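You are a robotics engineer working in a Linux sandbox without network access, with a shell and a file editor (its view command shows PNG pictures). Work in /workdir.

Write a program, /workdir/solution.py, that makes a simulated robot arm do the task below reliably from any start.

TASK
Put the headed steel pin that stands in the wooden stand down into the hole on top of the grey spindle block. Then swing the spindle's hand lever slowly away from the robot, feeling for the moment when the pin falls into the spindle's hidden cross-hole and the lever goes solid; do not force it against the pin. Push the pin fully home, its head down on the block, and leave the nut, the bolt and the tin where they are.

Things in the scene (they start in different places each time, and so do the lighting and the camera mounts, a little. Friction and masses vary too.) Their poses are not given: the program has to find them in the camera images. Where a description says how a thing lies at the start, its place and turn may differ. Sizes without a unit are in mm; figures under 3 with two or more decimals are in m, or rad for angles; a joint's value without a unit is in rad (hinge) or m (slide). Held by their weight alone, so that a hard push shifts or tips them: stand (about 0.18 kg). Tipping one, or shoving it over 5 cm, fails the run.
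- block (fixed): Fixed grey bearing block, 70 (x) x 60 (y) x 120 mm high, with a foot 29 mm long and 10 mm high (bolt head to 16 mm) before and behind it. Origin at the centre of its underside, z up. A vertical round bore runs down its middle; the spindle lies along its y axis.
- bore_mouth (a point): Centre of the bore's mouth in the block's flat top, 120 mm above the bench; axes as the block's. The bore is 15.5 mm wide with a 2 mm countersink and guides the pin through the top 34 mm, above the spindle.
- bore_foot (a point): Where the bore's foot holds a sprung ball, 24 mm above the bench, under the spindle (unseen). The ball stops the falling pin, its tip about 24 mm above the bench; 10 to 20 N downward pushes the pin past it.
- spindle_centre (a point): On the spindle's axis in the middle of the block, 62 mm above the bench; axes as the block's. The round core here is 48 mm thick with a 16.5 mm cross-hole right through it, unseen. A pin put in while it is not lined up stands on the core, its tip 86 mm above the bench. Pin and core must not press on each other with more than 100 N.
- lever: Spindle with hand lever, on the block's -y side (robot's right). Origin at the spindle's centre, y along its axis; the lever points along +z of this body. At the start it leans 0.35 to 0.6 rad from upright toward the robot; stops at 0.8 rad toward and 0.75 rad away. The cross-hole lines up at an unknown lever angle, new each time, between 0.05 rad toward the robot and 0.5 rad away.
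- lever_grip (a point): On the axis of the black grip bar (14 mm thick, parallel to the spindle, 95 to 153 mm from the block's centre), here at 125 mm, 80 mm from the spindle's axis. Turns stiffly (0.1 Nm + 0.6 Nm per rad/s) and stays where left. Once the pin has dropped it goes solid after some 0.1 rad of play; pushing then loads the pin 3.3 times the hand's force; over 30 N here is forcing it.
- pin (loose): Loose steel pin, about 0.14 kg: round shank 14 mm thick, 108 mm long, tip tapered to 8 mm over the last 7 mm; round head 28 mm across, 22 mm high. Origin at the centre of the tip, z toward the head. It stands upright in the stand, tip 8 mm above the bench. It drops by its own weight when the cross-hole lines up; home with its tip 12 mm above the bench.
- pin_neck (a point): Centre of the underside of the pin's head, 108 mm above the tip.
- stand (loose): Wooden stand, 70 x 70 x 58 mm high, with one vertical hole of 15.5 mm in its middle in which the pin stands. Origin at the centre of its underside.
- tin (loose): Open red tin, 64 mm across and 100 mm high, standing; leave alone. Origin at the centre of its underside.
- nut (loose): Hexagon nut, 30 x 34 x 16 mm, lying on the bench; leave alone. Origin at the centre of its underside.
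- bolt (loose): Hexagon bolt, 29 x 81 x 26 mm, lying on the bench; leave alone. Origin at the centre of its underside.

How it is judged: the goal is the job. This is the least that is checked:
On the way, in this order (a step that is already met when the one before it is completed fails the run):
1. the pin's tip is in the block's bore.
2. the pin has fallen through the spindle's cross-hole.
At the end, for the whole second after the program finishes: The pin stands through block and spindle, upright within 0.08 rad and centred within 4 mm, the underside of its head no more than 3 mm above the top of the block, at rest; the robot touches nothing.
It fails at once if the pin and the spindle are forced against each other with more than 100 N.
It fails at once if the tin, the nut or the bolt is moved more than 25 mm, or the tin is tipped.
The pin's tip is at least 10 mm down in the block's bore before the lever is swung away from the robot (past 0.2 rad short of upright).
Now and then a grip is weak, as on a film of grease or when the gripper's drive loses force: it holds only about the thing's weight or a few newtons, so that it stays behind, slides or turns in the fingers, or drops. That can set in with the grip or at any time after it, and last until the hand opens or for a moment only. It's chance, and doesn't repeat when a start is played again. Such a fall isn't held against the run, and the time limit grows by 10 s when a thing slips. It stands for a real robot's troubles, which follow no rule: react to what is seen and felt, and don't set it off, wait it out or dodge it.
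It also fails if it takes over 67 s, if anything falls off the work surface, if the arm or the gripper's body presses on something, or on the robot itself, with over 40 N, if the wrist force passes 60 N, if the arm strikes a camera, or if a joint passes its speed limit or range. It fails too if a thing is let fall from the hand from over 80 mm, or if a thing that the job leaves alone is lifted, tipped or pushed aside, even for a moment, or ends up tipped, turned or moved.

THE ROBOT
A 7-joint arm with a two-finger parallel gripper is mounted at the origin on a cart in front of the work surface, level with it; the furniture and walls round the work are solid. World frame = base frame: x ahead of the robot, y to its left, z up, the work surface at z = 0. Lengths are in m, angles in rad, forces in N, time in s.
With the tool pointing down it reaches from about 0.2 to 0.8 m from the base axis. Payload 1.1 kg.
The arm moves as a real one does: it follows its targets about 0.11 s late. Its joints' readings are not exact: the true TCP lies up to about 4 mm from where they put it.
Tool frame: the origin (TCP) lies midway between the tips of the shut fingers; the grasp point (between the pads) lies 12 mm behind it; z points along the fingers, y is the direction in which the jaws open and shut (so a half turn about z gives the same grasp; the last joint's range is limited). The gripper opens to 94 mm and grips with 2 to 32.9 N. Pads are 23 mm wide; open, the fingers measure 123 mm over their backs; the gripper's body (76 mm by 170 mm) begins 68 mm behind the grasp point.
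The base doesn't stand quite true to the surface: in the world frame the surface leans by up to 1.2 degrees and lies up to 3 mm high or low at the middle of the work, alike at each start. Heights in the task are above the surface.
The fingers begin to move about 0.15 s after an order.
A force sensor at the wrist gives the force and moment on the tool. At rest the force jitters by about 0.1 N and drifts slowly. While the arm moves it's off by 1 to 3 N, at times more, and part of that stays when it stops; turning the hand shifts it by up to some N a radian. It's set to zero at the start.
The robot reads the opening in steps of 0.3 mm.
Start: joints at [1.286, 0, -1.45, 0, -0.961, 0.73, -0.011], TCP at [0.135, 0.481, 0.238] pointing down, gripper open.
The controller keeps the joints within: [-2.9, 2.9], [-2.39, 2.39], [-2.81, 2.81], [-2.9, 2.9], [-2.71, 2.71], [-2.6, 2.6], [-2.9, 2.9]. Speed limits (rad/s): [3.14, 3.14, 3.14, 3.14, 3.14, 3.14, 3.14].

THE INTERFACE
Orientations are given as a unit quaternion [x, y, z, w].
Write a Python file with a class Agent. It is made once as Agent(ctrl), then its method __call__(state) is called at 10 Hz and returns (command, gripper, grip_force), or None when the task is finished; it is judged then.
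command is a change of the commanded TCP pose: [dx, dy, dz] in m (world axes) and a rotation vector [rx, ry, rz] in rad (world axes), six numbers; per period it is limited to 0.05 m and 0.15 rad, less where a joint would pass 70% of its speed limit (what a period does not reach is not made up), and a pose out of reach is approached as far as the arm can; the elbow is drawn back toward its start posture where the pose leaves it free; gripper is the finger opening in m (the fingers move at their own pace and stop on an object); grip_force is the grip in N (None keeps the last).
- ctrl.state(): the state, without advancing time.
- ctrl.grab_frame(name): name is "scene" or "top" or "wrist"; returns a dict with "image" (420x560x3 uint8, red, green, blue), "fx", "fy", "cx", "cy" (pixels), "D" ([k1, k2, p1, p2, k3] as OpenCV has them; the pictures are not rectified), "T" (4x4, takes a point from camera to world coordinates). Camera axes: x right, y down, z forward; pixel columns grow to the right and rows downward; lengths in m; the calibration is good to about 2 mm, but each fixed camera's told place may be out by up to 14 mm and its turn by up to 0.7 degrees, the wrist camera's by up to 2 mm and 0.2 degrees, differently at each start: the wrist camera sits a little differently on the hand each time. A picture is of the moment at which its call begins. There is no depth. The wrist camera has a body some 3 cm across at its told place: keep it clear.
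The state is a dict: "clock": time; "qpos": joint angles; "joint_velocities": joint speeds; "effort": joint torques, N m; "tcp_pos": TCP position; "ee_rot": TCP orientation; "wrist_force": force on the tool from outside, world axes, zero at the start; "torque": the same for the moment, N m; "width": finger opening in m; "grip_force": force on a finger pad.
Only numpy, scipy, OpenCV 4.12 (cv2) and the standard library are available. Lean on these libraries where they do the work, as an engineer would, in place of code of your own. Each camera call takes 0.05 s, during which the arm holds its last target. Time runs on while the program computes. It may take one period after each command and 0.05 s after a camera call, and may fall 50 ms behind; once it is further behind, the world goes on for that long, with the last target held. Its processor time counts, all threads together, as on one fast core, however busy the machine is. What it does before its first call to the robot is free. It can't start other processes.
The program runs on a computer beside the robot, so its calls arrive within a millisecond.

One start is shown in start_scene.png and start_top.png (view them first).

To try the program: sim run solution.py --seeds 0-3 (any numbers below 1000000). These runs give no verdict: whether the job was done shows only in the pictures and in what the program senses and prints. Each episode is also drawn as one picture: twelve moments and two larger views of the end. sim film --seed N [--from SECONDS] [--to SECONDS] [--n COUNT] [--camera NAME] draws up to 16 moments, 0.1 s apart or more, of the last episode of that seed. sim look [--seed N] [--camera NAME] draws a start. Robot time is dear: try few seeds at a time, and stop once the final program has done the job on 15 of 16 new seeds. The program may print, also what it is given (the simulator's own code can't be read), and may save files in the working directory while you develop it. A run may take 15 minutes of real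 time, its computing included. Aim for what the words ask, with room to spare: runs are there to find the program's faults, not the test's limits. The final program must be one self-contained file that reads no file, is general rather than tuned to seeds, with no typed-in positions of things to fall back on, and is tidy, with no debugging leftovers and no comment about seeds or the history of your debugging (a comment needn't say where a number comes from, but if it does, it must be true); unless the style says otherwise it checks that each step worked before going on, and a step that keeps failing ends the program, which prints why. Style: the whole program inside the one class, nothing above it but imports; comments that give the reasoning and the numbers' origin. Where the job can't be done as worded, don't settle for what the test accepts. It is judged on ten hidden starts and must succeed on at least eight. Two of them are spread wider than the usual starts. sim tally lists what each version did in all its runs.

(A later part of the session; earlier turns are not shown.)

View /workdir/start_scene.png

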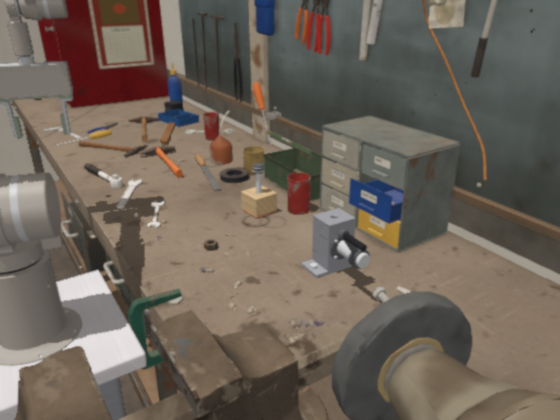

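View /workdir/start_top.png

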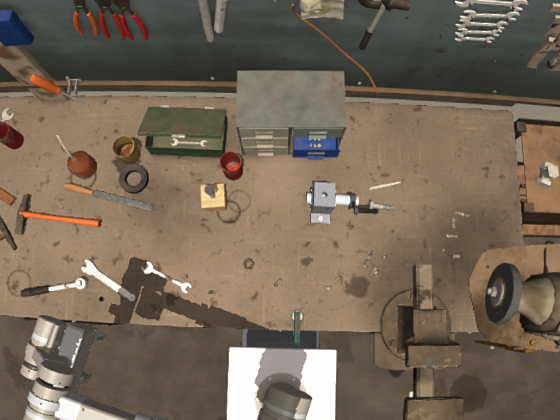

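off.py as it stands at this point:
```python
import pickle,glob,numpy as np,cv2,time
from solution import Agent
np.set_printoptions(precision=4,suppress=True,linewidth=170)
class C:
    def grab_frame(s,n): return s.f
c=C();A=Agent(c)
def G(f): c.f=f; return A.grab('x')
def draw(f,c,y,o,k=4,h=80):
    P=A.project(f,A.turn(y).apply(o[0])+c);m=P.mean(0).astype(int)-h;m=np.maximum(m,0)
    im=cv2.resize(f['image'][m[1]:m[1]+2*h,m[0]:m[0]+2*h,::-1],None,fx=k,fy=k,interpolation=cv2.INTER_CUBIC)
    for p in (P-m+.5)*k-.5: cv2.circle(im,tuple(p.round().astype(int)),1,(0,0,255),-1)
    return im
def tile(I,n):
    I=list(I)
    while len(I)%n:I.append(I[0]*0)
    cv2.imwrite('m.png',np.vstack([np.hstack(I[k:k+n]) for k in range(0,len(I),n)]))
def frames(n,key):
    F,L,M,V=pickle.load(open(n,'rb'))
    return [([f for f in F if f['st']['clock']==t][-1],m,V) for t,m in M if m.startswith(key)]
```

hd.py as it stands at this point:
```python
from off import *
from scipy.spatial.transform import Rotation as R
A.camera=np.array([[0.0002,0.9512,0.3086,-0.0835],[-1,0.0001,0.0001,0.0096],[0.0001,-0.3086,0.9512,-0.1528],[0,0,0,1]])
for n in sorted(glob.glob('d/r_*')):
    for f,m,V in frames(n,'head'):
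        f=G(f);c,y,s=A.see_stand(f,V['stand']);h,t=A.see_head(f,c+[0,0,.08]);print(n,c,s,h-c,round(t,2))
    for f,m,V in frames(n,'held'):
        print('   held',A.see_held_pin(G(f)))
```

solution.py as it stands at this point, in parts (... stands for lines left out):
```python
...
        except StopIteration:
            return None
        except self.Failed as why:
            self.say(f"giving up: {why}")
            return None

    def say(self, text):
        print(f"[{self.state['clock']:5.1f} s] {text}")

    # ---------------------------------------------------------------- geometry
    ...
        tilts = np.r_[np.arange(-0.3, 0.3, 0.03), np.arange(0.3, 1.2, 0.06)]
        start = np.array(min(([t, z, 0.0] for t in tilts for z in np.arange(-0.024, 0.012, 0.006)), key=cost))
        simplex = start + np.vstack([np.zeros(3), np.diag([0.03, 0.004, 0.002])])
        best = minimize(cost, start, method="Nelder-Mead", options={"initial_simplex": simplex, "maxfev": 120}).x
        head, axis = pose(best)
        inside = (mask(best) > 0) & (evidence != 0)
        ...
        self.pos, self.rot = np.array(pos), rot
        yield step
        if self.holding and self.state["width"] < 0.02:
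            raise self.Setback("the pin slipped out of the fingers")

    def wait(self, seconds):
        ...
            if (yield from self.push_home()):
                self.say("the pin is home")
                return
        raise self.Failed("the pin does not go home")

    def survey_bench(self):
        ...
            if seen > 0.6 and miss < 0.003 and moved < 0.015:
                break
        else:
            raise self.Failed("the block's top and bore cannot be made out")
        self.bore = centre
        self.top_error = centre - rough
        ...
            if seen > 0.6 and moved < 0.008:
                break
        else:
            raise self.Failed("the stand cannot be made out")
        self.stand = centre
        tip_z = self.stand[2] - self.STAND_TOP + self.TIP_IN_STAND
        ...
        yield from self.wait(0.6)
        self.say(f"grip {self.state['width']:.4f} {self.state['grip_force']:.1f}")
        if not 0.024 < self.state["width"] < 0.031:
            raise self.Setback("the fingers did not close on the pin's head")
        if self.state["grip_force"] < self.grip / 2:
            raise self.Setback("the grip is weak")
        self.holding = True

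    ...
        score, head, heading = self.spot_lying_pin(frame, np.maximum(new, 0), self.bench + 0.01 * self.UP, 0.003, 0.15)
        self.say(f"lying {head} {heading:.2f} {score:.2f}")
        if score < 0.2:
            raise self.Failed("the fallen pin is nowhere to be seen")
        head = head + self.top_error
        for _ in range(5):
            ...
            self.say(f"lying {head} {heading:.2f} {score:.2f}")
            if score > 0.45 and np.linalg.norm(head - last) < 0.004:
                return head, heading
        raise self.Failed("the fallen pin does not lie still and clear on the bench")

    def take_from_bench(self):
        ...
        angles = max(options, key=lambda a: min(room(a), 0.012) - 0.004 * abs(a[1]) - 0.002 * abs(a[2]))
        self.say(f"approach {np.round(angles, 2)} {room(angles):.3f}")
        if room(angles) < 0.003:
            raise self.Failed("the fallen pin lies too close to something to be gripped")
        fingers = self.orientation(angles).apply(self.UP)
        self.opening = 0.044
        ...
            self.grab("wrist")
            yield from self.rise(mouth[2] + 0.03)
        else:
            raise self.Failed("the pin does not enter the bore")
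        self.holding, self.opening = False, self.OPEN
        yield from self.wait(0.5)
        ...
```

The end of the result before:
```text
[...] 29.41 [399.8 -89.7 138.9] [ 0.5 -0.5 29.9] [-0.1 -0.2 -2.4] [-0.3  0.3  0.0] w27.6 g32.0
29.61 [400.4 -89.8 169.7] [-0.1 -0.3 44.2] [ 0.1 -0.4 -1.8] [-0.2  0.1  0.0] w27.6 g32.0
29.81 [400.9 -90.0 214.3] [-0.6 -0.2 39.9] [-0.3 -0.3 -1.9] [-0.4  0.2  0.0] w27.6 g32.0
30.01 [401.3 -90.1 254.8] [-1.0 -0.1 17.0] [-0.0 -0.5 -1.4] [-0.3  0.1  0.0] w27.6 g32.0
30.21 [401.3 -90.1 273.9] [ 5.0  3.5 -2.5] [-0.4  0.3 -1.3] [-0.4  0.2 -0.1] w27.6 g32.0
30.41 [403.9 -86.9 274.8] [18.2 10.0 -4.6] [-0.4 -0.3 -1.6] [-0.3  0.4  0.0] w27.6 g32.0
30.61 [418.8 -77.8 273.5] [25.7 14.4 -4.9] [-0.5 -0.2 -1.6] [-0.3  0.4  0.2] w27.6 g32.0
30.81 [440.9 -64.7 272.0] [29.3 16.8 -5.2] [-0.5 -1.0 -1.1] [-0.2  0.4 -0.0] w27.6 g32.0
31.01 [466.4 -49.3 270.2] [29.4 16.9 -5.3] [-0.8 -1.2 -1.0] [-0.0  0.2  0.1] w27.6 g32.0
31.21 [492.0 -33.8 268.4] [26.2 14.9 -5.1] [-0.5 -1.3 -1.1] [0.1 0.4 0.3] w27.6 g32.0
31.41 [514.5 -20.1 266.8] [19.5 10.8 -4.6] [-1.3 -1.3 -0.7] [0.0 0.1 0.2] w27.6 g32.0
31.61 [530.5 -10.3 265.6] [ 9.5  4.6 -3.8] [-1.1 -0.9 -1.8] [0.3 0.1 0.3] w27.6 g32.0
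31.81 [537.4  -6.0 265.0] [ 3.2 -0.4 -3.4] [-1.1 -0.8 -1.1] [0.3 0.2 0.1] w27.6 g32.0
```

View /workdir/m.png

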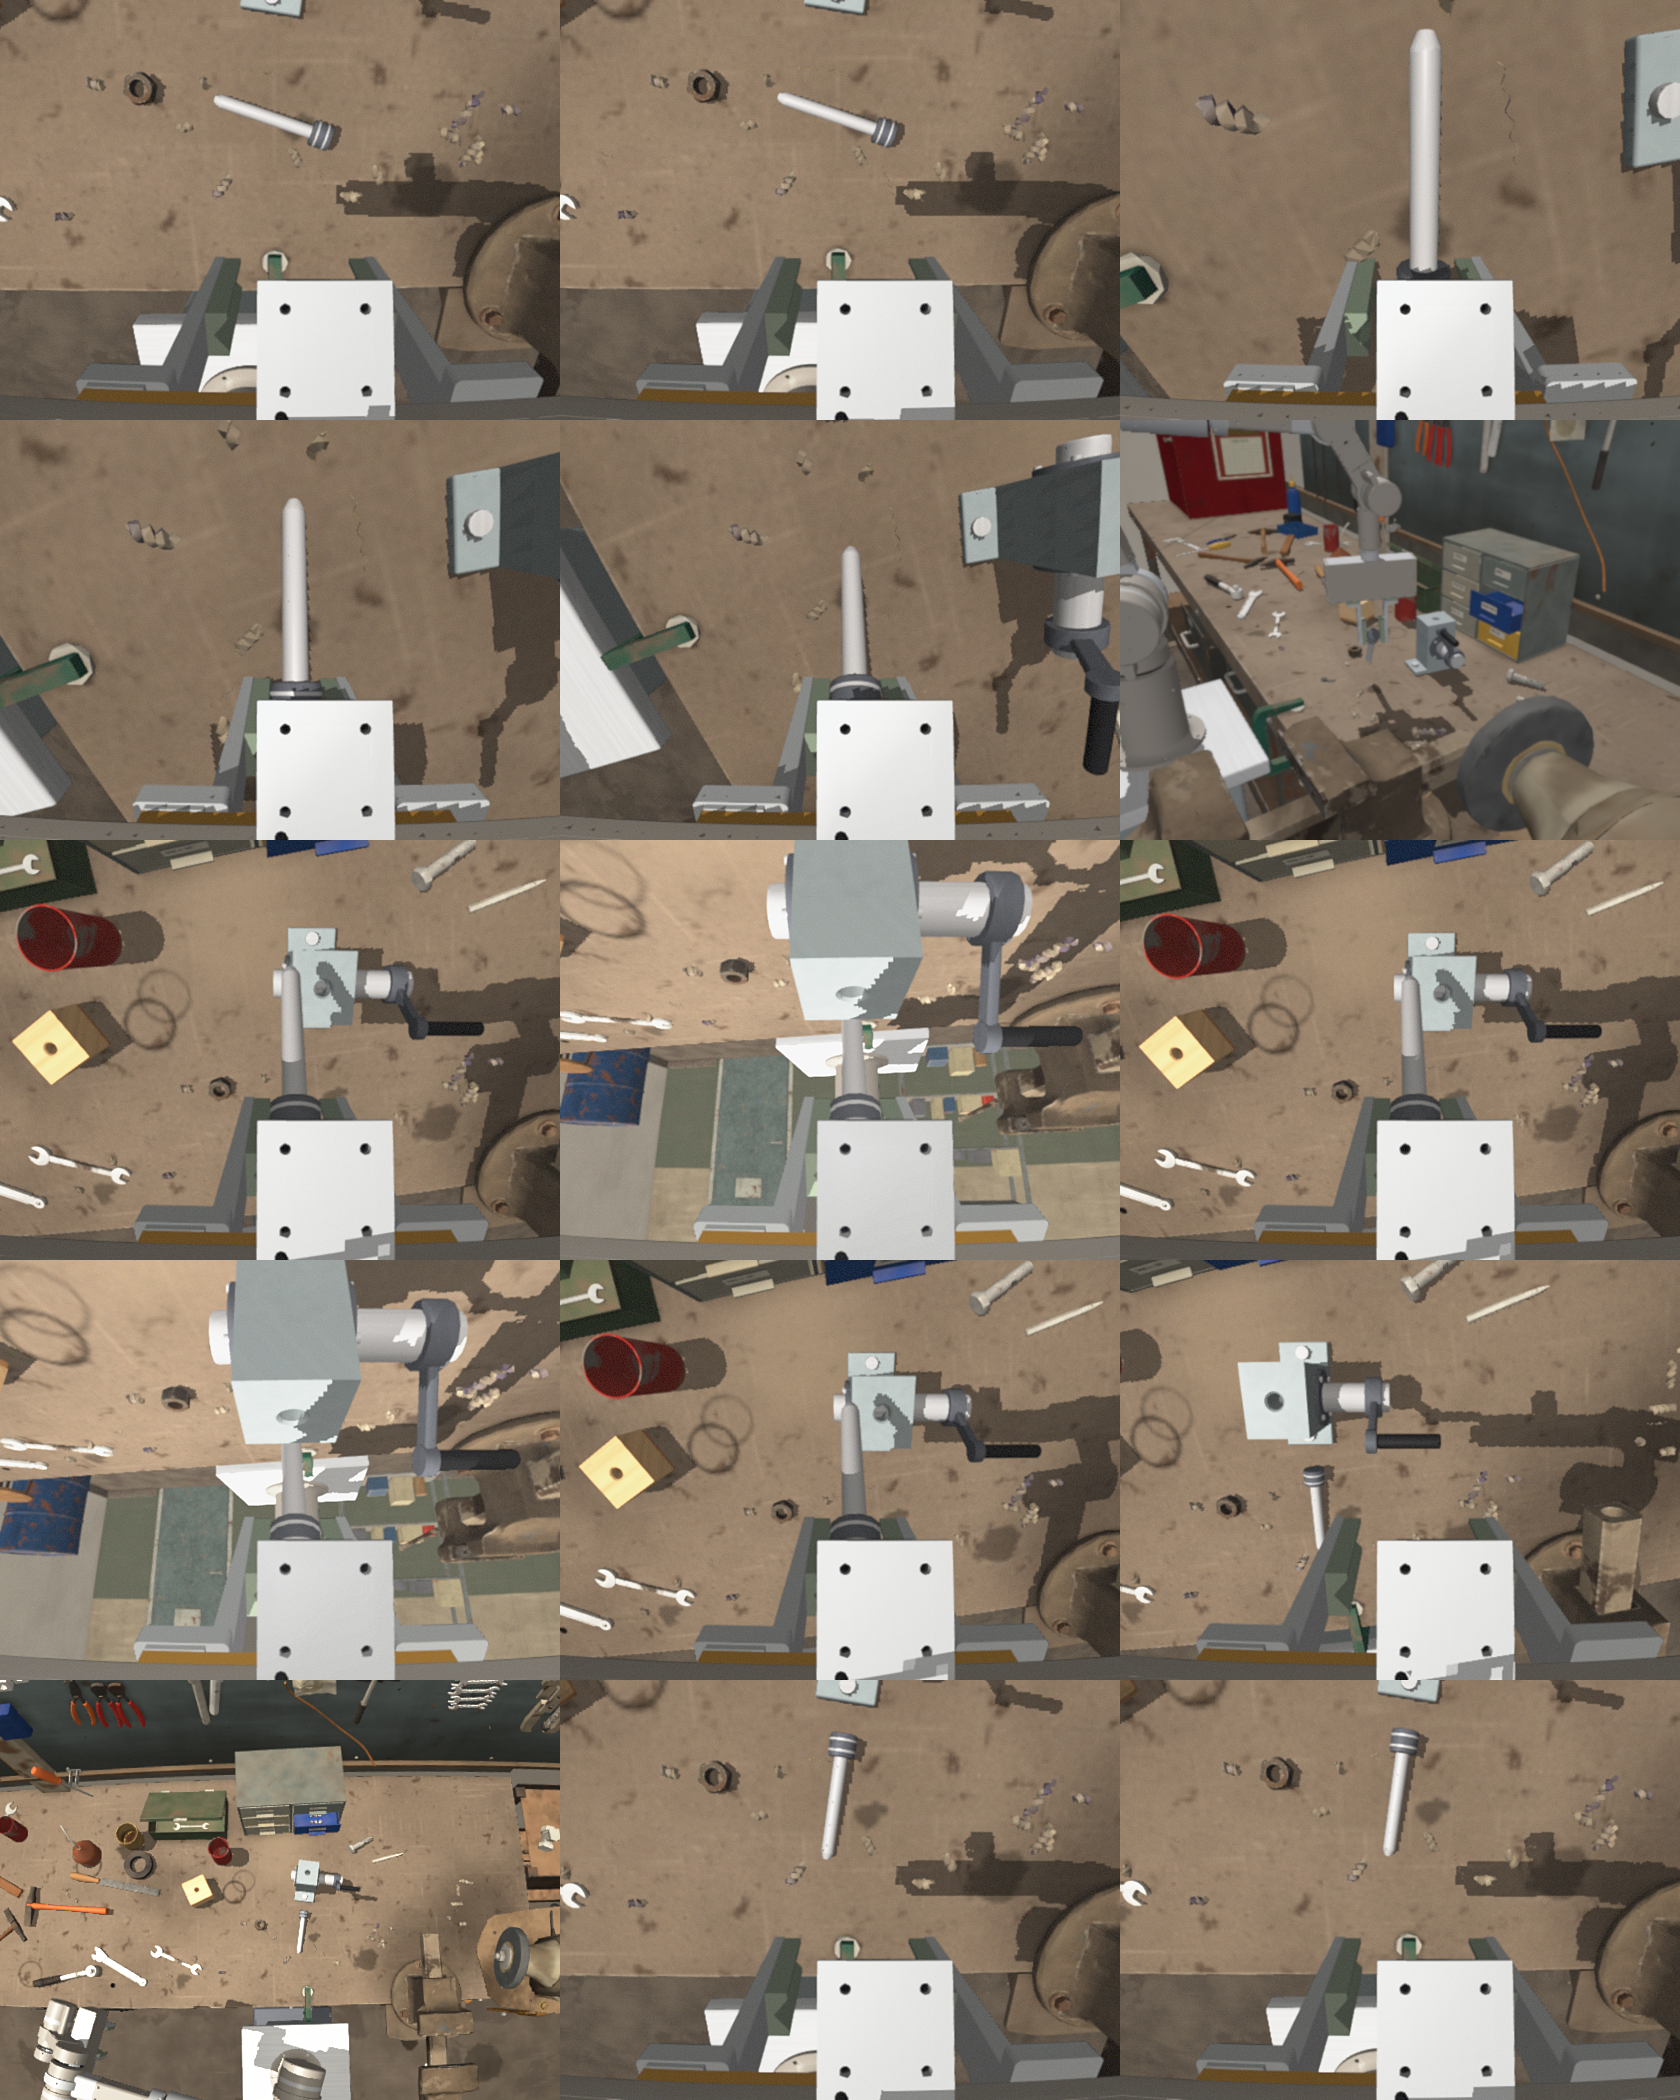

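```bash
cd /workdir; cat > solution.py <<'E'
import cv2
import numpy as np
from scipy.optimize import least_squares, minimize
from scipy.spatial.transform import Rotation


class Agent:
    """Puts the pin into the block's bore, swings the lever until it goes solid and pushes the pin home.

    The top camera says roughly where things are (its told pose may be out by some 30 mm on the
    bench). The wrist camera then measures block, stand and held pin, so that its own mounting
    error largely cancels between them. Every contact is ended by force, not by position.

    The job is one generator, which yields one motion command per control period.
    """

    class Failed(Exception):
        """The job cannot be finished; the text says why."""

    class Setback(Failed):
        """A step went wrong in a way that finding and taking the pin anew may mend."""

    DT = 0.1
    UP = np.array([0.0, 0.0, 1.0])

    # Sizes from the task description; heights are above the bench.
    BLOCK_TOP, BLOCK_HALF = 0.120, (0.035, 0.030)
    STAND_TOP, STAND_HALF = 0.058, (0.035, 0.035)
    SHANK, SHANK_R, HEAD, HEAD_R = 0.108, 0.007, 0.022, 0.014
    HEAD_TO_TIP = SHANK + HEAD / 2
    TIP_IN_STAND, TIP_ON_CORE = 0.008, 0.086
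    SPINDLE_Z, LEVER_R, BAR_Y, BAR_R = 0.062, 0.080, -0.125, 0.007

    # The pin's convex parts as (distance from the head's centre, radius). The radii are up to
    # 0.5 mm short because a filled polygon comes out about half a pixel too wide.
    HEAD_SHAPE = ((-0.011, 0.0135), (0.011, 0.0135))
    SHANK_SHAPE = ((0.011, 0.0067), (0.112, 0.0067), (0.119, 0.0037))

    HOLD = 0.102          # TCP to pin's tip: puts the whole head on the pads, 6 to 28 mm behind the TCP
    OPEN = 0.060          # 16 mm of room on each side of the head
    FIRM_GRIP = 32.0      # close to the gripper's most
    LIGHT_GRIP = 3.0      # found by trial to bear the pin yet let it swing under its own weight
    FINGER_HALF = 0.009   # the 23 mm pads narrow toward the tip, where they meet the lever's bar
    CARRY = 0.035         # tip above the block: still clear if the head slides to the pads' end
    OVER_PIN = 0.120      # TCP above the block: 24 mm over the head of a pin that stands on the core

    def __init__(self, ctrl):
        cv2.setNumThreads(1)   # the time of all threads is charged, so more of them gain nothing
        self.ctrl = ctrl
        self.state = None
        self.opening, self.grip, self.holding = 0.094, self.FIRM_GRIP, False
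        self.steps = self.job()

    def __call__(self, state):
        self.state = state
        try:
            return next(self.steps), self.opening, self.grip
        except StopIteration:
            return None
        except self.Failed as why:
            self.say(f"giving up: {why}")
            return None

    def say(self, text):
        print(f"[{self.state['clock']:5.1f} s] {text}")

    # ------------------------------------------------------------------------------- the job

    def job(self):
        self.survey_bench()
        yield from self.survey_block()
        yield from self.put_pin_in_bore()
        # A pin that missed the cross-hole, or is pinched half way, gets another chance on a swing back.
        for way in (1, -1, 1):
            yield from self.swing_lever(way)
            if (yield from self.push_home()):
                return
        raise self.Failed("the pin does not go home")

    def survey_bench(self):
        """Take up the start pose as the commanded one and find things roughly in the top camera."""
        self.pos, self.rot = self.tcp, Rotation.from_quat(self.state["ee_rot"])
        camera_side = self.rot.apply([-1.0, 0, 0])
        self.angles = np.array([np.arctan2(camera_side[1], camera_side[0]), 0, 0])
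        self.start_pose = self.pos, self.angles
        hand = np.eye(4)
        hand[:3, :3], hand[:3, 3] = self.rot.as_matrix(), self.pos
        self.camera_on_hand = np.linalg.inv(hand) @ self.ctrl.grab_frame("wrist")["T"]

        # All of the bench within the arm's reach, at the top camera's 3 mm a pixel.
        self.bench = self.grid([0.49, 0.06, 0], (0.28, 0.48), 0.003)
        self.first_view = self.grab("top")
        self.stand = self.spot_stand(self.first_view)
        self.bore = self.spot_block(self.first_view)
        self.tin = self.spot_tin(self.first_view)

    def survey_block(self):
        """Measure bore, yaw and lever from straight above, where no side face blurs the top's outline."""
        rough = self.bore
        for height in (0.20, 0.20, 0.22, 0.24):
            frame = yield from self.look_down_on(self.bore, height, 0.0)
            centre, self.yaw, good = self.see_block(frame, self.bore)
            if good and self.apart(centre, self.bore) < 0.015:
                break
            self.bore = np.r_[centre[:2], self.BLOCK_TOP]
        else:
            raise self.Failed("the block's top and bore cannot be made out")
        self.bore = centre
        self.ahead = self.turn(self.yaw).apply([1.0, 0, 0])
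        self.lever = self.see_lever(frame)
        # What the top camera got wrong about the block, it also got wrong about the rest.
        self.top_error = centre - rough
        self.stand, self.tin = self.stand + self.top_error, self.tin + self.top_error
        self.say(f"bore at {np.round(self.bore, 3)}, yaw {self.yaw:.2f}, lever at {self.lever:.2f} rad")

    def put_pin_in_bore(self):
        take = self.take_from_stand
        for _ in range(5):
            try:
                yield from take()
                yield from self.insert()
                return
            except self.Setback as why:
                self.say(str(why))
            lost_at = self.tcp
            self.holding, self.opening, self.grip = False, self.OPEN, self.FIRM_GRIP
            yield from self.wait(0.3)
            yield from self.rise(max(self.pos[2], self.bore[2] + self.OVER_PIN))
            # A pin that slips over one of the holes most likely falls into it.
            if self.apart(lost_at, self.bore) < 0.04 and (yield from self.check_bore()):
                return
            take = self.take_from_stand if self.apart(lost_at, self.stand) < 0.04 else self.take_from_bench
        raise self.Failed("five tries did not get the pin into the bore")

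    def take_from_stand(self):
        # From straight above, the head shows against the wood, and its height hardly affects its place.
        for height in (0.19, 0.19, 0.21, 0.23):
            frame = yield from self.look_down_on(self.stand, height, self.yaw)
            centre, self.stand_yaw, good = self.see_stand(frame, self.stand)
            if good and self.apart(centre, self.stand) < 0.008:
                break
            self.stand = np.r_[centre[:2], self.stand[2]]
        else:
            raise self.Failed("the stand cannot be made out")
        self.stand = centre
        tip_z = centre[2] - self.STAND_TOP + self.TIP_IN_STAND
        head = self.see_head(frame, np.r_[centre[:2], tip_z + self.SHANK + self.HEAD])
        if head is None:
            self.say("the stand is empty")
            return (yield from self.take_from_bench())

        self.opening = self.OPEN
        yield from self.move(head + 0.015 * self.UP)
        yield from self.rise(tip_z + self.HOLD)
        yield from self.settle(0.001)
        yield from self.close_on_head()
        for step in self.rise(self.bore[2] + self.HOLD + self.CARRY, speed=0.2):
            yield step
            if self.grip_is_weak() and self.tcp[2] < centre[2] + self.HOLD:
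                # The tip is still in the stand, so the pin can be set down safely for a new grip.
                yield from self.rise(tip_z + self.HOLD + 0.005, speed=0.2)
                raise self.Setback("the grip went weak while lifting")

    def close_on_head(self):
        self.opening = 0.0
        yield from self.wait(0.6)
        if not 0.024 < self.state["width"] < 0.034:
            raise self.Setback("the fingers did not close on the pin's head")
        if self.grip_is_weak():
            raise self.Setback("the grip is weak")
        self.holding = True

    def grip_is_weak(self):
        return self.state["grip_force"] < self.grip / 2

    def measure_held_pin(self):
        """The tip in the tool frame and the pin's tilt in the fingers, seen beside the block.

        Steel does not show against the block or other grey things, so several spots are on offer.
        """
        for x, y in ((-0.03, 0.08), (-0.09, 0.06), (-0.07, 0.13), (-0.14, 0.0)):
            spot = self.bore + self.turn(self.yaw).apply([x, y, self.HOLD + self.CARRY])
            yield from self.move(spot, (self.yaw, 0, 0))
            yield from self.wait(0.1)
            tip, tilt, good = self.see_held_pin(self.grab("wrist"))
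            if good:
                return tip, tilt
        raise self.Failed("the pin cannot be made out in the fingers")

    def insert(self):
        for _ in range(4):
            tip, tilt = yield from self.measure_held_pin()
            if tilt > 0.25:
                yield from self.straighten(tilt)
                continue
            # What tilt is left is taken out by pitching the hand.
            angles = (self.yaw, 0, tilt)
            mouth = self.bore - self.orientation(angles).apply(tip)
            yield from self.move(np.r_[mouth[:2], mouth[2] + 0.025], angles)
            yield from self.rise(mouth[2] + 0.008)
            yield from self.settle(0.0015)
            depth = yield from self.lower_into_bore(mouth)
            # The core lies 34 mm down; a tip that missed the bore is stopped near 0.
            if depth > 0.024:
                break
            self.say("the pin did not reach the core")
            yield from self.rise(mouth[2] + self.CARRY)
        else:
            raise self.Failed("the pin does not enter the bore")
        self.say(f"pin stands on the core, {1000 * depth:.0f} mm down")
        self.holding, self.opening = False, self.OPEN
        yield from self.wait(0.5)
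        yield from self.rise(self.bore[2] + self.OVER_PIN)
        if not (yield from self.check_bore()):
            raise self.Setback("the pin is not in the bore after letting go")

    def lower_into_bore(self, mouth):
        """Go down at 20 mm/s, yielding sideways, and return the depth at which the pin came to rest."""
        zero = yield from self.tare()
        rest = 0.0
        while mouth[2] - self.pos[2] < 0.05:
            push = self.force - zero
            solid = push[2] > 7
            # A weak grip never feels solid: the pin slides in it from where its 1.4 N came off the hand.
            if solid or push[2] < 1:
                rest = mouth[2] - self.tcp[2]
            if solid:
                break
            # The arm measured 3.7 N/mm, so 0.15 mm/N removes about half the side load each period.
            give = 0.00015 * np.sign(push[:2]) * np.clip(abs(push[:2]) - 1, 0, 5)
            yield from self.command(self.pos + np.r_[give, -0.002])
        yield from self.command(np.r_[self.pos[:2], self.tcp[2] + 0.001])
        # With nothing felt at all, the pin hangs in the air and must not be let go.
        return rest if push[2] >= 1 else 0.0

    def check_bore(self):
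        """Is a pin standing in the bore? From over the lever its head shows against the bench."""
        spot = np.r_[self.pusher(self.lever - 0.15, 1)[:2], self.bore[2] + self.OVER_PIN]
        yield from self.move(spot, (self.yaw, 0, 0))
        yield from self.wait(0.2)
        frame = self.grab("wrist")
        head = self.bore + (self.TIP_ON_CORE + self.HEAD_TO_TIP - self.BLOCK_TOP) * self.UP
        return cv2.mean(frame["steel"], self.silhouette(frame, head, -self.UP, [self.HEAD_SHAPE]))[0] > 0.55

    def pusher(self, angle, way):
        """TCP at which the shut fingers' edge meets the bar, the tips 12 mm below its axis."""
        return self.on_lever(angle) - way * (self.BAR_R + self.FINGER_HALF) * self.ahead - 0.012 * self.UP

    def swing_lever(self, way):
        """Push the bar along its arc, away from the robot for way = 1, until it goes solid."""
        angle = self.lever - way * 0.15   # begin 12 mm short of the bar
        start = self.pusher(angle, way)
        self.opening = 0.0
        yield from self.move(np.r_[start[:2], self.pos[2]])
        yield from self.move(start)
        yield from self.settle(0.002)
        zero = yield from self.tare()
        # At 0.15 rad/s the free lever takes (0.1 + 0.6 * 0.15) Nm / 0.08 m = 2.4 N, and the pin has
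        # ample time to fall. 8 N stands well clear of that and of the 30 N that would be forcing it.
        # The ends lie beyond the cross-hole's range (-0.05 to 0.5 rad) and its 0.1 rad of play.
        end = 0.75 if way > 0 else 0.3
        solid = False
        while not solid and way * angle < end:
            angle += way * 0.15 * self.DT
            yield from self.command(self.pusher(angle, way))
            solid = way * (zero - self.force) @ self.ahead > 8
        reach = (self.tcp - self.bore) @ self.ahead + way * (self.BAR_R + self.FINGER_HALF)
        self.lever = np.arcsin(np.clip(reach / self.LEVER_R, -1, 1))
        self.say(f"lever {'went solid' if solid else 'is still free'} at {self.lever:.2f} rad")
        yield from self.move(self.pos - way * 0.015 * self.ahead)
        yield from self.rise(self.bore[2] + self.OVER_PIN)

    def push_home(self):
        """Feel down onto the head with shut fingers, press, and tell from the height if it is home."""
        yield from self.move(self.bore + self.OVER_PIN * self.UP)
        yield from self.rise(self.pos[2] - 0.012)
        yield from self.settle(0.002)
        zero = yield from self.tare()
        home = self.bore[2] + self.HEAD
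        pressed = False
        push = 0.0
        while not pressed and self.pos[2] > home - 0.02:
            # A fallen pin rests 12 mm above home and takes up to 20 N to pass the ball.
            # One met any higher is still on or in the core and gets no more than a nudge.
            quick = self.tcp[2] - home > 0.026 and push < 3
            yield from self.command(self.pos - (0.003 if quick else 0.0012) * self.UP)
            push, height = (self.force - zero)[2], self.tcp[2] - home
            pressed = push > (27 if height < 0.02 else 10)
        done = pressed and abs(height) < 0.006   # half way between home and the ball
        self.say(f"pin is {'' if done else 'not '}home: {push:.0f} N at {1000 * height:+.1f} mm from the expected height")
        yield from self.rise(self.bore[2] + self.OVER_PIN)
        yield from self.wait(0.3)
        return done

    # ------------------------------------------------------------ a pin that fell on the bench

    def find_lying_pin(self):
        """Centre of the head and heading of the tip, once the pin has stopped rolling."""
        # With the arm back at its start, the pin is the only new grey thing in the top view.
        yield from self.rise(max(self.pos[2], self.start_pose[0][2]))
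        yield from self.move(*self.start_pose)
        yield from self.wait(0.3)
        frame = self.grab("top")
        new = np.maximum(frame["steel"] - cv2.dilate(self.first_view["steel"], np.ones((2, 2), np.uint8)), 0)
        score, head, heading = self.spot_lying_pin(frame, new, self.bench + 0.01 * self.UP, 0.15)
        if score < 0.2:
            raise self.Failed("the fallen pin is nowhere to be seen")
        head = head + self.top_error
        for _ in range(5):
            last = head
            middle = head + self.turn(heading).apply([self.SHANK / 2, 0, 0])
            frame = yield from self.look_down_on(middle, 0.2, 0.0)
            area = self.grid(middle, (0.11, 0.11), 0.0015)
            score, head, heading = self.spot_lying_pin(frame, frame["steel"], area, 0.07)
            if score > 0.4 and self.apart(head, last) < 0.004:
                return np.r_[head[:2], self.top_error[2] + self.HEAD_R], heading
        raise self.Failed("the fallen pin does not lie still and clear on the bench")

    def take_from_bench(self):
        """Grip the lying pin by its head and lift it lightly held, so that it swings tip down."""
        head, heading = yield from self.find_lying_pin()
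        # The shank should point to the camera's side. The last joint ends 2.9 rad from the arm's
        # own direction; what that leaves, the closing fingers turn the pin by.
        azimuth = np.arctan2(head[1], head[0])
        yaw = azimuth + np.clip((heading - azimuth + np.pi) % (2 * np.pi) - np.pi, -2.8, 2.8)

        # Lean the hand no more than it takes to keep 12 mm from the block, the stand and the tin.
        options = [(yaw, roll, pitch) for roll in (0, -0.2, 0.2, -0.4, 0.4) for pitch in (0, -0.3, 0.3, -0.6, 0.6)]
        room = {angles: self.clearance(head, angles) for angles in options}
        angles = max(options, key=lambda a: min(room[a], 0.012) - 0.004 * abs(a[1]) - 0.002 * abs(a[2]))
        if room[angles] < 0.003:
            raise self.Failed("the fallen pin lies too close to something to be gripped")
        self.say(f"pin lies at {np.round(head[:2], 3)}, taking it with the hand at {np.round(angles, 2)} rad")

        fingers = self.orientation(angles).apply(self.UP)
        above = head - 0.05 * fingers
        self.opening = 0.044
        yield from self.move(np.r_[above[:2], self.pos[2]], angles)
        yield from self.move(above, speed=0.2)
        yield from self.move(head - 0.006 * fingers, speed=0.1)
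        yield from self.settle(0.0015)
        # Feel for the bench, to take the head as deep as can be.
        zero = yield from self.tare()
        while (self.force - zero)[2] < 3 and (self.pos - head) @ fingers < 0.026:
            yield from self.command(self.pos + 0.0015 * fingers)
        yield from self.command(self.tcp - 0.003 * fingers)
        yield from self.close_on_head()

        self.grip = self.LIGHT_GRIP
        yield from self.wait(0.3)
        yield from self.move(above, speed=0.08)
        yield from self.move(np.r_[above[:2], head[2] + self.HEAD_TO_TIP], (yaw, 0, 0), speed=0.08)
        yield from self.wait(0.3)
        self.grip = self.FIRM_GRIP
        yield from self.wait(0.3)
        yield from self.rise(self.bore[2] + self.HOLD + self.CARRY)

    def straighten(self, tilt):
        """Friction stops a lightly held pin `tilt` short of plumb, so pitch the hand into line with it."""
        self.grip = self.LIGHT_GRIP
        yield from self.wait(0.3)
        yield from self.move(self.pos, (self.yaw, 0, -min(tilt, 0.9)))
        yield from self.wait(0.3)
        self.grip = self.FIRM_GRIP
        yield from self.wait(0.3)

    def clearance(self, head, angles):
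        """Least gap between the hand, on its way in to `head`, and boxes round the tall things."""
        # Fingers opened to 44 mm, the gripper's body and the camera with its bracket, in the tool frame.
        parts = (((-0.012, -0.037, -0.08), (0.012, 0.037, 0.0)),
                 ((-0.038, -0.085, -0.15), (0.038, 0.085, -0.08)),
                 ((-0.100, -0.030, -0.17), (0.0, 0.030, -0.11)))
        hand = np.vstack([np.stack(np.meshgrid(*np.linspace(low, high, 9).T), -1).reshape(-1, 3)
                          for low, high in parts])
        hand = self.orientation(angles).apply(np.vstack([hand + d * self.UP for d in (0.012, -0.05)])) + head
        spindle = self.bore + self.turn(self.yaw).apply([0, -0.065, -0.035])
        # Each box stands on the bench: centre of its top, yaw, half sizes.
        boxes = ((self.bore, self.yaw, (0.035, 0.042)),
                 (spindle, self.yaw, (0.025, 0.04)),
                 (self.on_lever(self.lever, -0.115) + self.BAR_R * self.UP, self.yaw, (0.012, 0.04)),
                 (self.stand, self.stand_yaw, self.STAND_HALF),
                 (self.tin, 0.0, (0.038, 0.038)))
        gaps = []
        for top, yaw, half in boxes:
            local = self.turn(-yaw).apply(hand - top)
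            beyond = np.c_[abs(local[:, :2]) - half, local[:, 2]]
            gaps.append(np.linalg.norm(np.maximum(beyond, 0), axis=1).min())
        return min(gaps)

    # -------------------------------------------------------------------------------- motion

    @property
    def tcp(self):
        return np.array(self.state["tcp_pos"])

    @property
    def force(self):
        return np.array(self.state["wrist_force"])

    def command(self, pos, angles=None):
        """One period toward a new commanded pose, watching that a held pin is still there."""
        if angles is not None:
            self.angles = np.array(angles)
        rot = self.orientation(self.angles)
        step = np.r_[pos - self.pos, (rot * self.rot.inv()).as_rotvec()]
        self.pos, self.rot = np.array(pos), rot
        yield step
        if self.holding and self.state["width"] < 0.02:
            raise self.Setback("the pin slipped out of the fingers")

    def wait(self, seconds):
        for _ in range(round(seconds / self.DT)):
            yield from self.command(self.pos)

    def move(self, pos, angles=None, speed=0.4):
        """A straight, smooth move that draws back if it runs into something.

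        It keeps to `speed`, 1.3 rad/s and 1.2 m/s^2, under the controller's limits per period, so
        that self.pos stays the pose that the controller really holds.
        """
        start, start_angles = self.pos, self.angles
        path = pos - start
        swing = np.zeros(3) if angles is None else angles - start_angles
        length = np.linalg.norm(path)
        # The profile 3u^2 - 2u^3 peaks at 1.5 times its mean speed and at an acceleration of 6.
        seconds = max(1.5 * length / speed, 1.5 * np.linalg.norm(swing) / 1.3, np.sqrt(6 * length / 1.2), 0.2)
        for u in np.linspace(0, 1, int(np.ceil(seconds / self.DT)) + 1)[1:]:
            share = u * u * (3 - 2 * u)
            yield from self.command(start + share * path, start_angles + share * swing)
            if -self.force @ path > 20 * length > 0:
                for _ in range(3):
                    back = self.tcp - 0.005 * path / length - self.pos
                    yield from self.command(self.pos + np.clip(back, -0.025, 0.025))
                raise self.Setback("the hand ran into something")

    def rise(self, height, speed=0.4):
        """Straight up or down to `height`."""
        yield from self.move(np.r_[self.pos[:2], height], speed=speed)

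    def settle(self, tolerance):
        """The arm creeps the last millimetres to its target for up to a second."""
        for _ in range(12):
            yield from self.wait(self.DT)
            if np.linalg.norm(self.tcp - self.pos) < tolerance:
                return

    def tare(self):
        """The force sensor shifts with every move, so each contact gets a zero of its own."""
        readings = []
        for _ in range(3):
            yield from self.wait(self.DT)
            readings.append(self.force)
        return np.mean(readings, axis=0)

    def look_down_on(self, point, height, yaw):
        """A wrist picture with the camera straight over `point` and the TCP at `height`."""
        goal = point - self.orientation((yaw, 0, 0)).apply(self.camera_on_hand[:3, 3])
        yield from self.move(np.r_[goal[:2], height], (yaw, 0, 0))
        yield from self.settle(0.003)
        yield from self.wait(0.1)
        return self.grab("wrist")

    # ------------------------------------------------------------------------------ geometry

    @staticmethod
    def turn(yaw):
        return Rotation.from_rotvec([0.0, 0.0, yaw])

    @staticmethod
    def orientation(angles):
        """Tool pointing down with its camera toward `yaw`, then rolled, and pitched about the jaws' axis."""
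        yaw, roll, pitch = angles
        return Rotation.from_euler("ZXY", [yaw, roll, np.pi + pitch])

    @staticmethod
    def apart(a, b):
        return np.linalg.norm((a - b)[:2])

    def on_lever(self, angle, y=BAR_Y):
        """A point on the grip bar's axis; the angle counts from upright, away from the robot."""
        z = self.SPINDLE_Z + self.LEVER_R * np.cos(angle) - self.BLOCK_TOP
        return self.bore + self.turn(self.yaw).apply([self.LEVER_R * np.sin(angle), y, z])

    @staticmethod
    def grid(centre, half, step):
        """A level array of world points round `centre`."""
        x, y = (np.arange(-round(h / step), round(h / step) + 1) * step for h in half)
        x, y = np.meshgrid(x, y, indexing="ij")
        return np.dstack([x, y, 0 * x]) + centre

    @staticmethod
    def rectangle(half, skip=(0.0, 0.0)):
        """Points and outward normals of a rectangle, less the middle shares `skip` of its x and y sides."""
        points, normals = [], []
        for n in np.array([[1.0, 0, 0], [-1, 0, 0], [0, 1, 0], [0, -1, 0]]):
            t = np.linspace(skip[0] if n[0] else skip[1], 0.95, 10)
            t = np.r_[t, -t][:, None]
            points.append((n + t * [n[1], n[0], 0]) * [*half, 0])
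            normals.append(np.tile(n, (len(t), 1)))
        return np.vstack(points), np.vstack(normals)

    @staticmethod
    def circle(radius, count=48):
        a = np.linspace(0, 2 * np.pi, count, endpoint=False)
        normals = np.c_[np.cos(a), np.sin(a), 0 * a]
        return radius * normals, normals

    # -------------------------------------------------------------------------------- vision

    def grab(self, name):
        """A frame with colour maps, all relative to the brown bench so that the lighting drops out."""
        frame = dict(self.ctrl.grab_frame(name))
        image = frame["image"].astype(np.float32)
        bench = np.median(image[100:270:3, 100:460:3].reshape(-1, 3), axis=0)   # the middle is mostly bench
        red, green, blue = np.moveaxis(image / bench, 2, 0)
        frame["light"] = (red + green + blue) / 3
        frame["grey"] = blue - red
        frame["yellow"] = green - blue
        frame["red"] = red - 1.5 * green
        frame["wood"] = image @ np.float32([1, 1, -1]) / (bench @ np.float32([1, 1, -1]))
        # 1 on grey metal and 0 on bench or wood, in light or shadow alike.
        frame["steel"] = np.clip(np.minimum(blue - red, 2 * (blue - green)) / (0.3 * frame["light"] + 0.01), 0, 1)
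        return frame

    @staticmethod
    def project(frame, points):
        """Pixels of an array of points of any shape."""
        T = np.asarray(frame["T"])
        local = (points - T[:3, 3]) @ T[:3, :3]
        xy = local[..., :2] / np.maximum(local[..., 2:], 1e-3)
        # Done here as cv2.projectPoints also builds a Jacobian, too slow for whole plan views.
        k1, k2, p1, p2, k3 = frame["D"]
        r2 = (xy ** 2).sum(-1, keepdims=True)
        xy = xy * (1 + r2 * (k1 + r2 * (k2 + r2 * k3)) + 2 * (xy @ [[p2], [p1]])) + r2 * [p2, p1]
        return (xy * [frame["fx"], frame["fy"]] + [frame["cx"], frame["cy"]]).astype(np.float32)

    def sample(self, frame, image, points):
        """Values of `image` at a 2-D array of world points; on a grid that is a true-to-scale plan."""
        return cv2.remap(image, self.project(frame, points), None, cv2.INTER_LINEAR, borderMode=cv2.BORDER_REPLICATE)

    @staticmethod
    def mean_over(plan, mask):
        return cv2.filter2D(plan, -1, (mask / mask.sum()).astype(np.float32))

    @staticmethod
    def peak(score):
        return np.unravel_index(score.argmax(), score.shape)

    def top_plans(self, frame, height, names):
        """Bench points at `height`, the named maps there, and a template's offsets x, y and radius."""
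        points = self.bench + height * self.UP
        x, y, _ = np.moveaxis(self.grid(0, (0.07, 0.07), 0.003), 2, 0)
        return points, [self.sample(frame, frame[name], points) for name in names], (x, y, np.hypot(x, y))

    def spot_stand(self, frame):
        """A bright, yellowish patch of the stand's size with none of that colour round it."""
        points, (wood, yellow), (_, _, r) = self.top_plans(frame, self.STAND_TOP, ("wood", "yellow"))
        wood = np.clip((wood - 0.9) / 0.6, 0, 1) * np.clip(yellow / 0.1 + 0.7, 0, 1)
        return points[self.peak(self.mean_over(wood, r < 0.036) - self.mean_over(wood, (r > 0.052) & (r < 0.07)))]

    def spot_block(self, frame):
        """A grey patch with a dark middle, the spindle to its right and bare bench to its left."""
        points, (light, grey), (x, y, r) = self.top_plans(frame, self.BLOCK_TOP, ("light", "grey"))
        grey = np.clip(grey / 0.3, 0, 1)
        hole = self.mean_over(light, (r > 0.012) & (r < 0.022)) - self.mean_over(light, r < 0.006)
        body = self.mean_over(grey, (r > 0.011) & (r < 0.030))
        spindle = self.mean_over(grey, (abs(x) < 0.014) & (y < -0.035) & (y > -0.065))
        left = self.mean_over(grey, (abs(x) < 0.05) & (y > 0.052))
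        return points[self.peak((body + 0.3 * spindle - left) * (0.3 + 0.7 * np.clip(hole / 0.3, 0, 1)))]

    def spot_tin(self, frame):
        """Centre of the tin's rim, 100 mm up; its red patch is centred a little above half that height."""
        points, (red,), (_, _, r) = self.top_plans(frame, 0.06, ("red",))
        return points[self.peak(self.mean_over(np.clip(red / 0.15, 0, 1), r < 0.035))] + 0.04 * self.UP

    def spot_lying_pin(self, frame, image, points, turn_step):
        """Score, head and heading of the pin shape that stands out best from an 8 mm band round it."""
        plan = self.sample(frame, image, points)
        offsets = self.grid(0, (0.08, 0.08), points[1, 0, 0] - points[0, 0, 0])
        found = []
        for heading in np.arange(-np.pi, np.pi, turn_step):
            axis = self.turn(heading).apply([1.0, 0, 0])
            along, across = offsets @ axis + self.SHANK / 2, abs(offsets @ np.cross(self.UP, axis))
            head = np.maximum(abs(along) - self.HEAD / 2, across - self.HEAD_R)
            shank = np.maximum(abs(along - self.HEAD_TO_TIP / 2) - self.HEAD_TO_TIP / 2, across - self.SHANK_R)
            outside = np.minimum(head, shank)
            score = self.mean_over(plan, outside < 0) - self.mean_over(plan, (outside > 0) & (outside < 0.008))
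            found.append((score.max(), points[self.peak(score)] - self.SHANK / 2 * axis, heading))
        return max(found, key=lambda f: f[0])

    def search_outline(self, frame, cues, centre, reach, yaws):
        """Best place and yaw for level outlines; a cue is (image, outline), the image higher inside."""
        step = 0.0012
        n = round(max(np.linalg.norm(outline[0], axis=1).max() for _, outline in cues) / step) + 1
        points = self.grid(centre, (reach + n * step,) * 2, step)
        slopes = []
        for image, _ in cues:
            slope = np.dstack(np.gradient(cv2.GaussianBlur(self.sample(frame, image, points), (0, 0), 1.0)))
            # Capped, so that one hard shadow edge cannot outvote a whole faint outline.
            slopes.append(slope / np.maximum(np.linalg.norm(slope, axis=2, keepdims=True), 0.06))
        slopes = np.dstack(slopes)
        found = []
        for yaw in yaws:
            kernel = np.zeros((2 * n + 1, 2 * n + 1, len(cues), 2), np.float32)
            for k, (_, outline) in enumerate(cues):
                place, normals = (self.turn(yaw).apply(a)[:, :2] for a in outline)
                np.add.at(kernel[:, :, k], tuple(np.rint(place / step).astype(int).T + n), -normals / len(normals))
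            score = cv2.matchTemplate(slopes, kernel.reshape(2 * n + 1, 2 * n + 1, -1), cv2.TM_CCORR)
            i, j = self.peak(score)
            found.append((score[i, j], points[i + n, j + n], yaw))
        return max(found, key=lambda f: f[0])[1:]

    def fit_outline(self, frame, image, outline, centre, yaw, free_height=True):
        """Refine an outline on the edges near it, its size giving its height; also the share that fits."""
        eye = np.asarray(frame["T"])[:3, 3]
        pose = start = np.r_[centre, yaw]
        prior = np.array([0, 0, 0.02 if free_height else 20, 1e-4])
        for reach in (0.004, 0.0025, 0.002):
            place, normals = (self.turn(pose[3]).apply(a) for a in outline)
            lines = (place + pose[:3])[:, None] + np.arange(-reach, reach + 1e-6, 0.0002)[:, None] * normals[:, None]
            fall = -np.gradient(cv2.GaussianBlur(self.sample(frame, image, lines), (13, 1), 2.5), axis=1)
            strong = fall.max(1) > 0.3 * np.percentile(fall.max(1), 60)
            rays = lines[np.arange(len(lines)), fall.argmax(1)] - eye

            def misfit(p):
                local = self.turn(-p[3]).apply(eye + rays * (p[2] - eye[2]) / rays[:, 2:] - p[:3])
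                return np.r_[((local - outline[0]) * outline[1]).sum(1)[strong], prior * (p - start)]

            # 0.4 mm is about half a pixel from the viewing height.
            result = least_squares(misfit, pose, loss="cauchy", f_scale=0.0004, x_scale=[1, 1, 3, 30])
            pose = result.x
        return pose[:3], pose[3], (abs(result.fun[:-4]) < 0.0008).sum() / len(rays)

    def see_block(self, frame, near):
        """Bore mouth and yaw, good if the top's outline fits and the countersink lies in its middle."""
        # Only near the corners is there bench behind the top's edge, not a foot or the spindle.
        top, rim = self.rectangle(self.BLOCK_HALF, (0.76, 0.55)), self.circle(0.0092)
        dark = -np.log(frame["light"] + 0.05)
        centre, yaw = self.search_outline(frame, [(frame["steel"], top), (dark, rim)], near, 0.045,
                                          np.arange(-0.9, 0.91, 0.05))
        centre, yaw, share = self.fit_outline(frame, frame["grey"], top, centre, yaw)
        hole, _ = self.search_outline(frame, [(dark, rim)], centre, 0.01, [0.0])
        return centre, yaw, share > 0.6 and self.apart(hole, centre) < 0.003

    def see_lever(self, frame):
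        """The angle at which the black bar is darkest, in itself and against what lies beside it."""
        angles = np.arange(-0.8, 0.0, 0.01)
        ends = np.array([[self.on_lever(a, y) for y in (-0.105, -0.147)] for a in angles])
        bars = np.linspace(ends[:, 0], ends[:, 1], 12, axis=1)
        bar, beside = (np.mean([self.sample(frame, frame["light"], bars + d * self.ahead) for d in offsets], (0, 2))
                       for offsets in ((-0.004, 0, 0.004), (-0.011, 0.011)))
        return angles[np.argmax(beside / (bar ** 2 + 1e-4))]

    def see_stand(self, frame, near):
        top = self.rectangle(self.STAND_HALF)
        centre, yaw = self.search_outline(frame, [(frame["wood"], top)], near, 0.045, np.arange(-0.8, 0.8, 0.05))
        centre, yaw, share = self.fit_outline(frame, frame["wood"], top, centre, yaw)
        return centre, yaw, share > 0.6 and abs(centre[2] - near[2]) < 0.02

    def see_head(self, frame, near):
        """Centre of the head's top as a steel disc on the stand's wood, or None."""
        steel, rim = frame["steel"], self.circle(self.HEAD_R)
        centre, _ = self.search_outline(frame, [(steel, rim)], near, 0.008, [0.0])
        centre, _, _ = self.fit_outline(frame, steel, rim, centre, 0.0, free_height=False)
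        inside, outside = (self.sample(frame, steel, (centre + k * rim[0])[None]).mean() for k in (0.75, 1.2))
        return centre if inside - outside > 0.4 else None

    def silhouette(self, frame, head, axis, parts):
        """Mask of the parts of a pin whose head is centred at `head` and whose tip lies along `axis`."""
        side = np.cross(axis, [0.0, 1.0, 0.0])
        ring = self.circle(1.0, 16)[0] @ np.array([side, np.cross(axis, side), axis])
        mask = np.zeros(frame["steel"].shape, np.uint8)
        for part in parts:
            rims = np.vstack([head + along * axis + radius * ring for along, radius in part])
            hull = cv2.convexHull(np.rint(16 * self.project(frame, rims)).astype(np.int32))
            cv2.fillConvexPoly(mask, hull, 255, shift=4)
        return mask

    def see_held_pin(self, frame):
        """Fit the silhouette of the held pin: it can turn about the jaws' axis and slide along the fingers.

        A small shift along the jaws' axis is fitted too; that is the camera's own mounting error.
        """
        view = dict(frame, T=self.camera_on_hand)
        # The camera's bracket hides the picture from about the TCP's row down. The head is just above.
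        column, row = self.project(view, np.zeros(3)).astype(int) - [0, 4]
        steel = frame["steel"]
        _, patches = cv2.connectedComponents((cv2.blur(steel, (3, 3)) > 0.4).astype(np.uint8))
        joined = cv2.dilate((patches == patches[row, column]).astype(np.uint8), np.ones((3, 3), np.uint8))
        evidence = steel * joined - 0.45
        evidence[row:] = 0

        def pose(p):
            tilt, slide, shift = p
            return np.array([0.0, shift, slide]), np.array([-np.sin(tilt), 0.0, np.cos(tilt)])

        def cost(p):
            mask = self.silhouette(view, *pose(p), (self.HEAD_SHAPE, self.SHANK_SHAPE))
            return -cv2.mean(evidence, mask)[0] * cv2.countNonZero(mask)

        tilts = np.r_[np.arange(-0.3, 0.3, 0.04), np.arange(0.3, 1.5, 0.08)]
        start = min(([t, z, 0.0] for t in tilts for z in np.arange(-0.023, 0.012, 0.008)), key=cost)
        simplex = start + np.vstack([np.zeros(3), np.diag([0.03, 0.004, 0.002])])
        best = minimize(cost, start, method="Nelder-Mead", options={"initial_simplex": simplex, "maxfev": 120}).x
        head, axis = pose(best)

        # The fit is good if the shank's far end is steel and a band round it is not.
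        end = self.silhouette(view, head, axis, [((0.08, 0.0067), *self.SHANK_SHAPE[1:])])
        whole = self.silhouette(view, head, axis, (self.HEAD_SHAPE, self.SHANK_SHAPE))
        band = cv2.dilate(end, np.ones((15, 15), np.uint8)) & ~cv2.dilate(whole, np.ones((3, 3), np.uint8))
        good = cv2.mean(steel, end)[0] > 0.55 and cv2.mean(steel * joined, band)[0] < 0.2
        return head + self.HEAD_TO_TIP * axis, best[0], good
E
cat > wrap.txt <<'E'


import pickle
np.set_printoptions(precision=4,suppress=True,linewidth=170)
Base=Agent
class Agent(Base):
    def __init__(s,c):
        s.F=[];s.L=[];s.M=[];Base.__init__(s,c)
    def grab(s,n):
        f=Base.grab(s,n);g={k:f[k] for k in('image','T','D','fx','fy','cx','cy')};g['name']=n;g['st']=s.state;s.F.append(g);return f
    def say(s,t):
        s.M.append((s.state['clock'],t));Base.say(s,t)
    def see_held_pin(s,f):
        r=Base.see_held_pin(s,f);s.say('held %s %.3f %s'%r);return r
    def see_block(s,f,n):
        r=Base.see_block(s,f,n);s.M.append((s.state['clock'],'block'))
        if not r[2]:s.say('BAD block %s'%(r,))
        return r
    def see_stand(s,f,n):
        r=Base.see_stand(s,f,n)
        if not r[2]:s.say('BAD stand %s'%(r,))
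        return r
    def see_head(s,f,n):
        s.M.append((s.state['clock'],'head'));return Base.see_head(s,f,n)
    def spot_lying_pin(s,*a):
        r=Base.spot_lying_pin(s,*a);s.say('lying %.2f %s %.2f'%r);return r
    def dump(s):
        n='d/r_%d.pkl'%(s.F[0]['T'][0][3]*1e6);print(n)
        pickle.dump((s.F,s.L,s.M,{k:getattr(s,k,None) for k in('bore','yaw','stand','lever')}),open(n,'wb'))
    def __call__(s,st):
        try: r=Base.__call__(s,st)
        except Exception:
            s.dump();raise
        s.L.append(dict(st,cmd=np.array(s.pos),op=s.opening))
        if r is None or (st['clock']>66 and len(s.L)%50==0): s.dump()
        return r
E
cat > hd.py <<'E'
from off import *
A.camera_on_hand=np.array([[0.0002,0.9512,0.3086,-0.0835],[-1,0.0001,0.0001,0.0096],[0.0001,-0.3086,0.9512,-0.1528],[0,0,0,1]])
for n in sorted(glob.glob('d/r_*')):
    for f,m,V in frames(n,'held')+frames(n,'pivot'):
        print(n,'held',A.see_held_pin(G(f)))
f=dict(f,D=np.array([.1,.02,.01,-.02,.03]));P=np.array([[.5,.1,0.],[.4,-.2,.1]]);T=np.linalg.inv(f['T'])
print(A.project(f,P),cv2.projectPoints(P,cv2.Rodrigues(T[:3,:3])[0],T[:3,3],np.array([[f['fx'],0,f['cx']],[0,f['fy'],f['cy']],[0,0,1]]),f['D'])[0])
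E
python3 hd.py
```

```text
d/r_259424.pkl held (array([0.0003, 0.0005, 0.1006]), np.float64(-0.0023085425478205825), True)
d/r_263668.pkl held (array([-0.0005, -0.0005,  0.1011]), np.float64(0.004194307411861846), True)
d/r_271950.pkl held (array([-0.0991, -0.0001,  0.0527]), np.float64(0.9840666795267494), False)
d/r_271950.pkl held (array([-0.096 , -0.0002,  0.0565]), np.float64(0.9390295717258039), False)
d/r_271950.pkl held (array([-0.0962, -0.0001,  0.0563]), np.float64(0.9408795308347269), False)
d/r_271950.pkl held (array([0.0408, 0.0091, 0.0666]), np.float64(-0.34999999999999964), False)
d/r_271950.pkl held (array([0.0408, 0.0091, 0.0666]), np.float64(-0.34999999999999964), False)
d/r_277962.pkl held (array([-0.0002,  0.0009,  0.0995]), np.float64(0.0014015785173016695), True)
d/r_282482.pkl held (array([0.0002, 0.0007, 0.1013]), np.float64(-0.0016571724330641925), True)
d/r_286267.pkl held (array([-0.0012,  0.0004,  0.1025]), np.float64(0.010415404225330719), True)
[[238.332  206.1168]
 [495.2971 294.3621]] [[[238.332  206.1168]]

 [[495.2971 294.3621]]]
```

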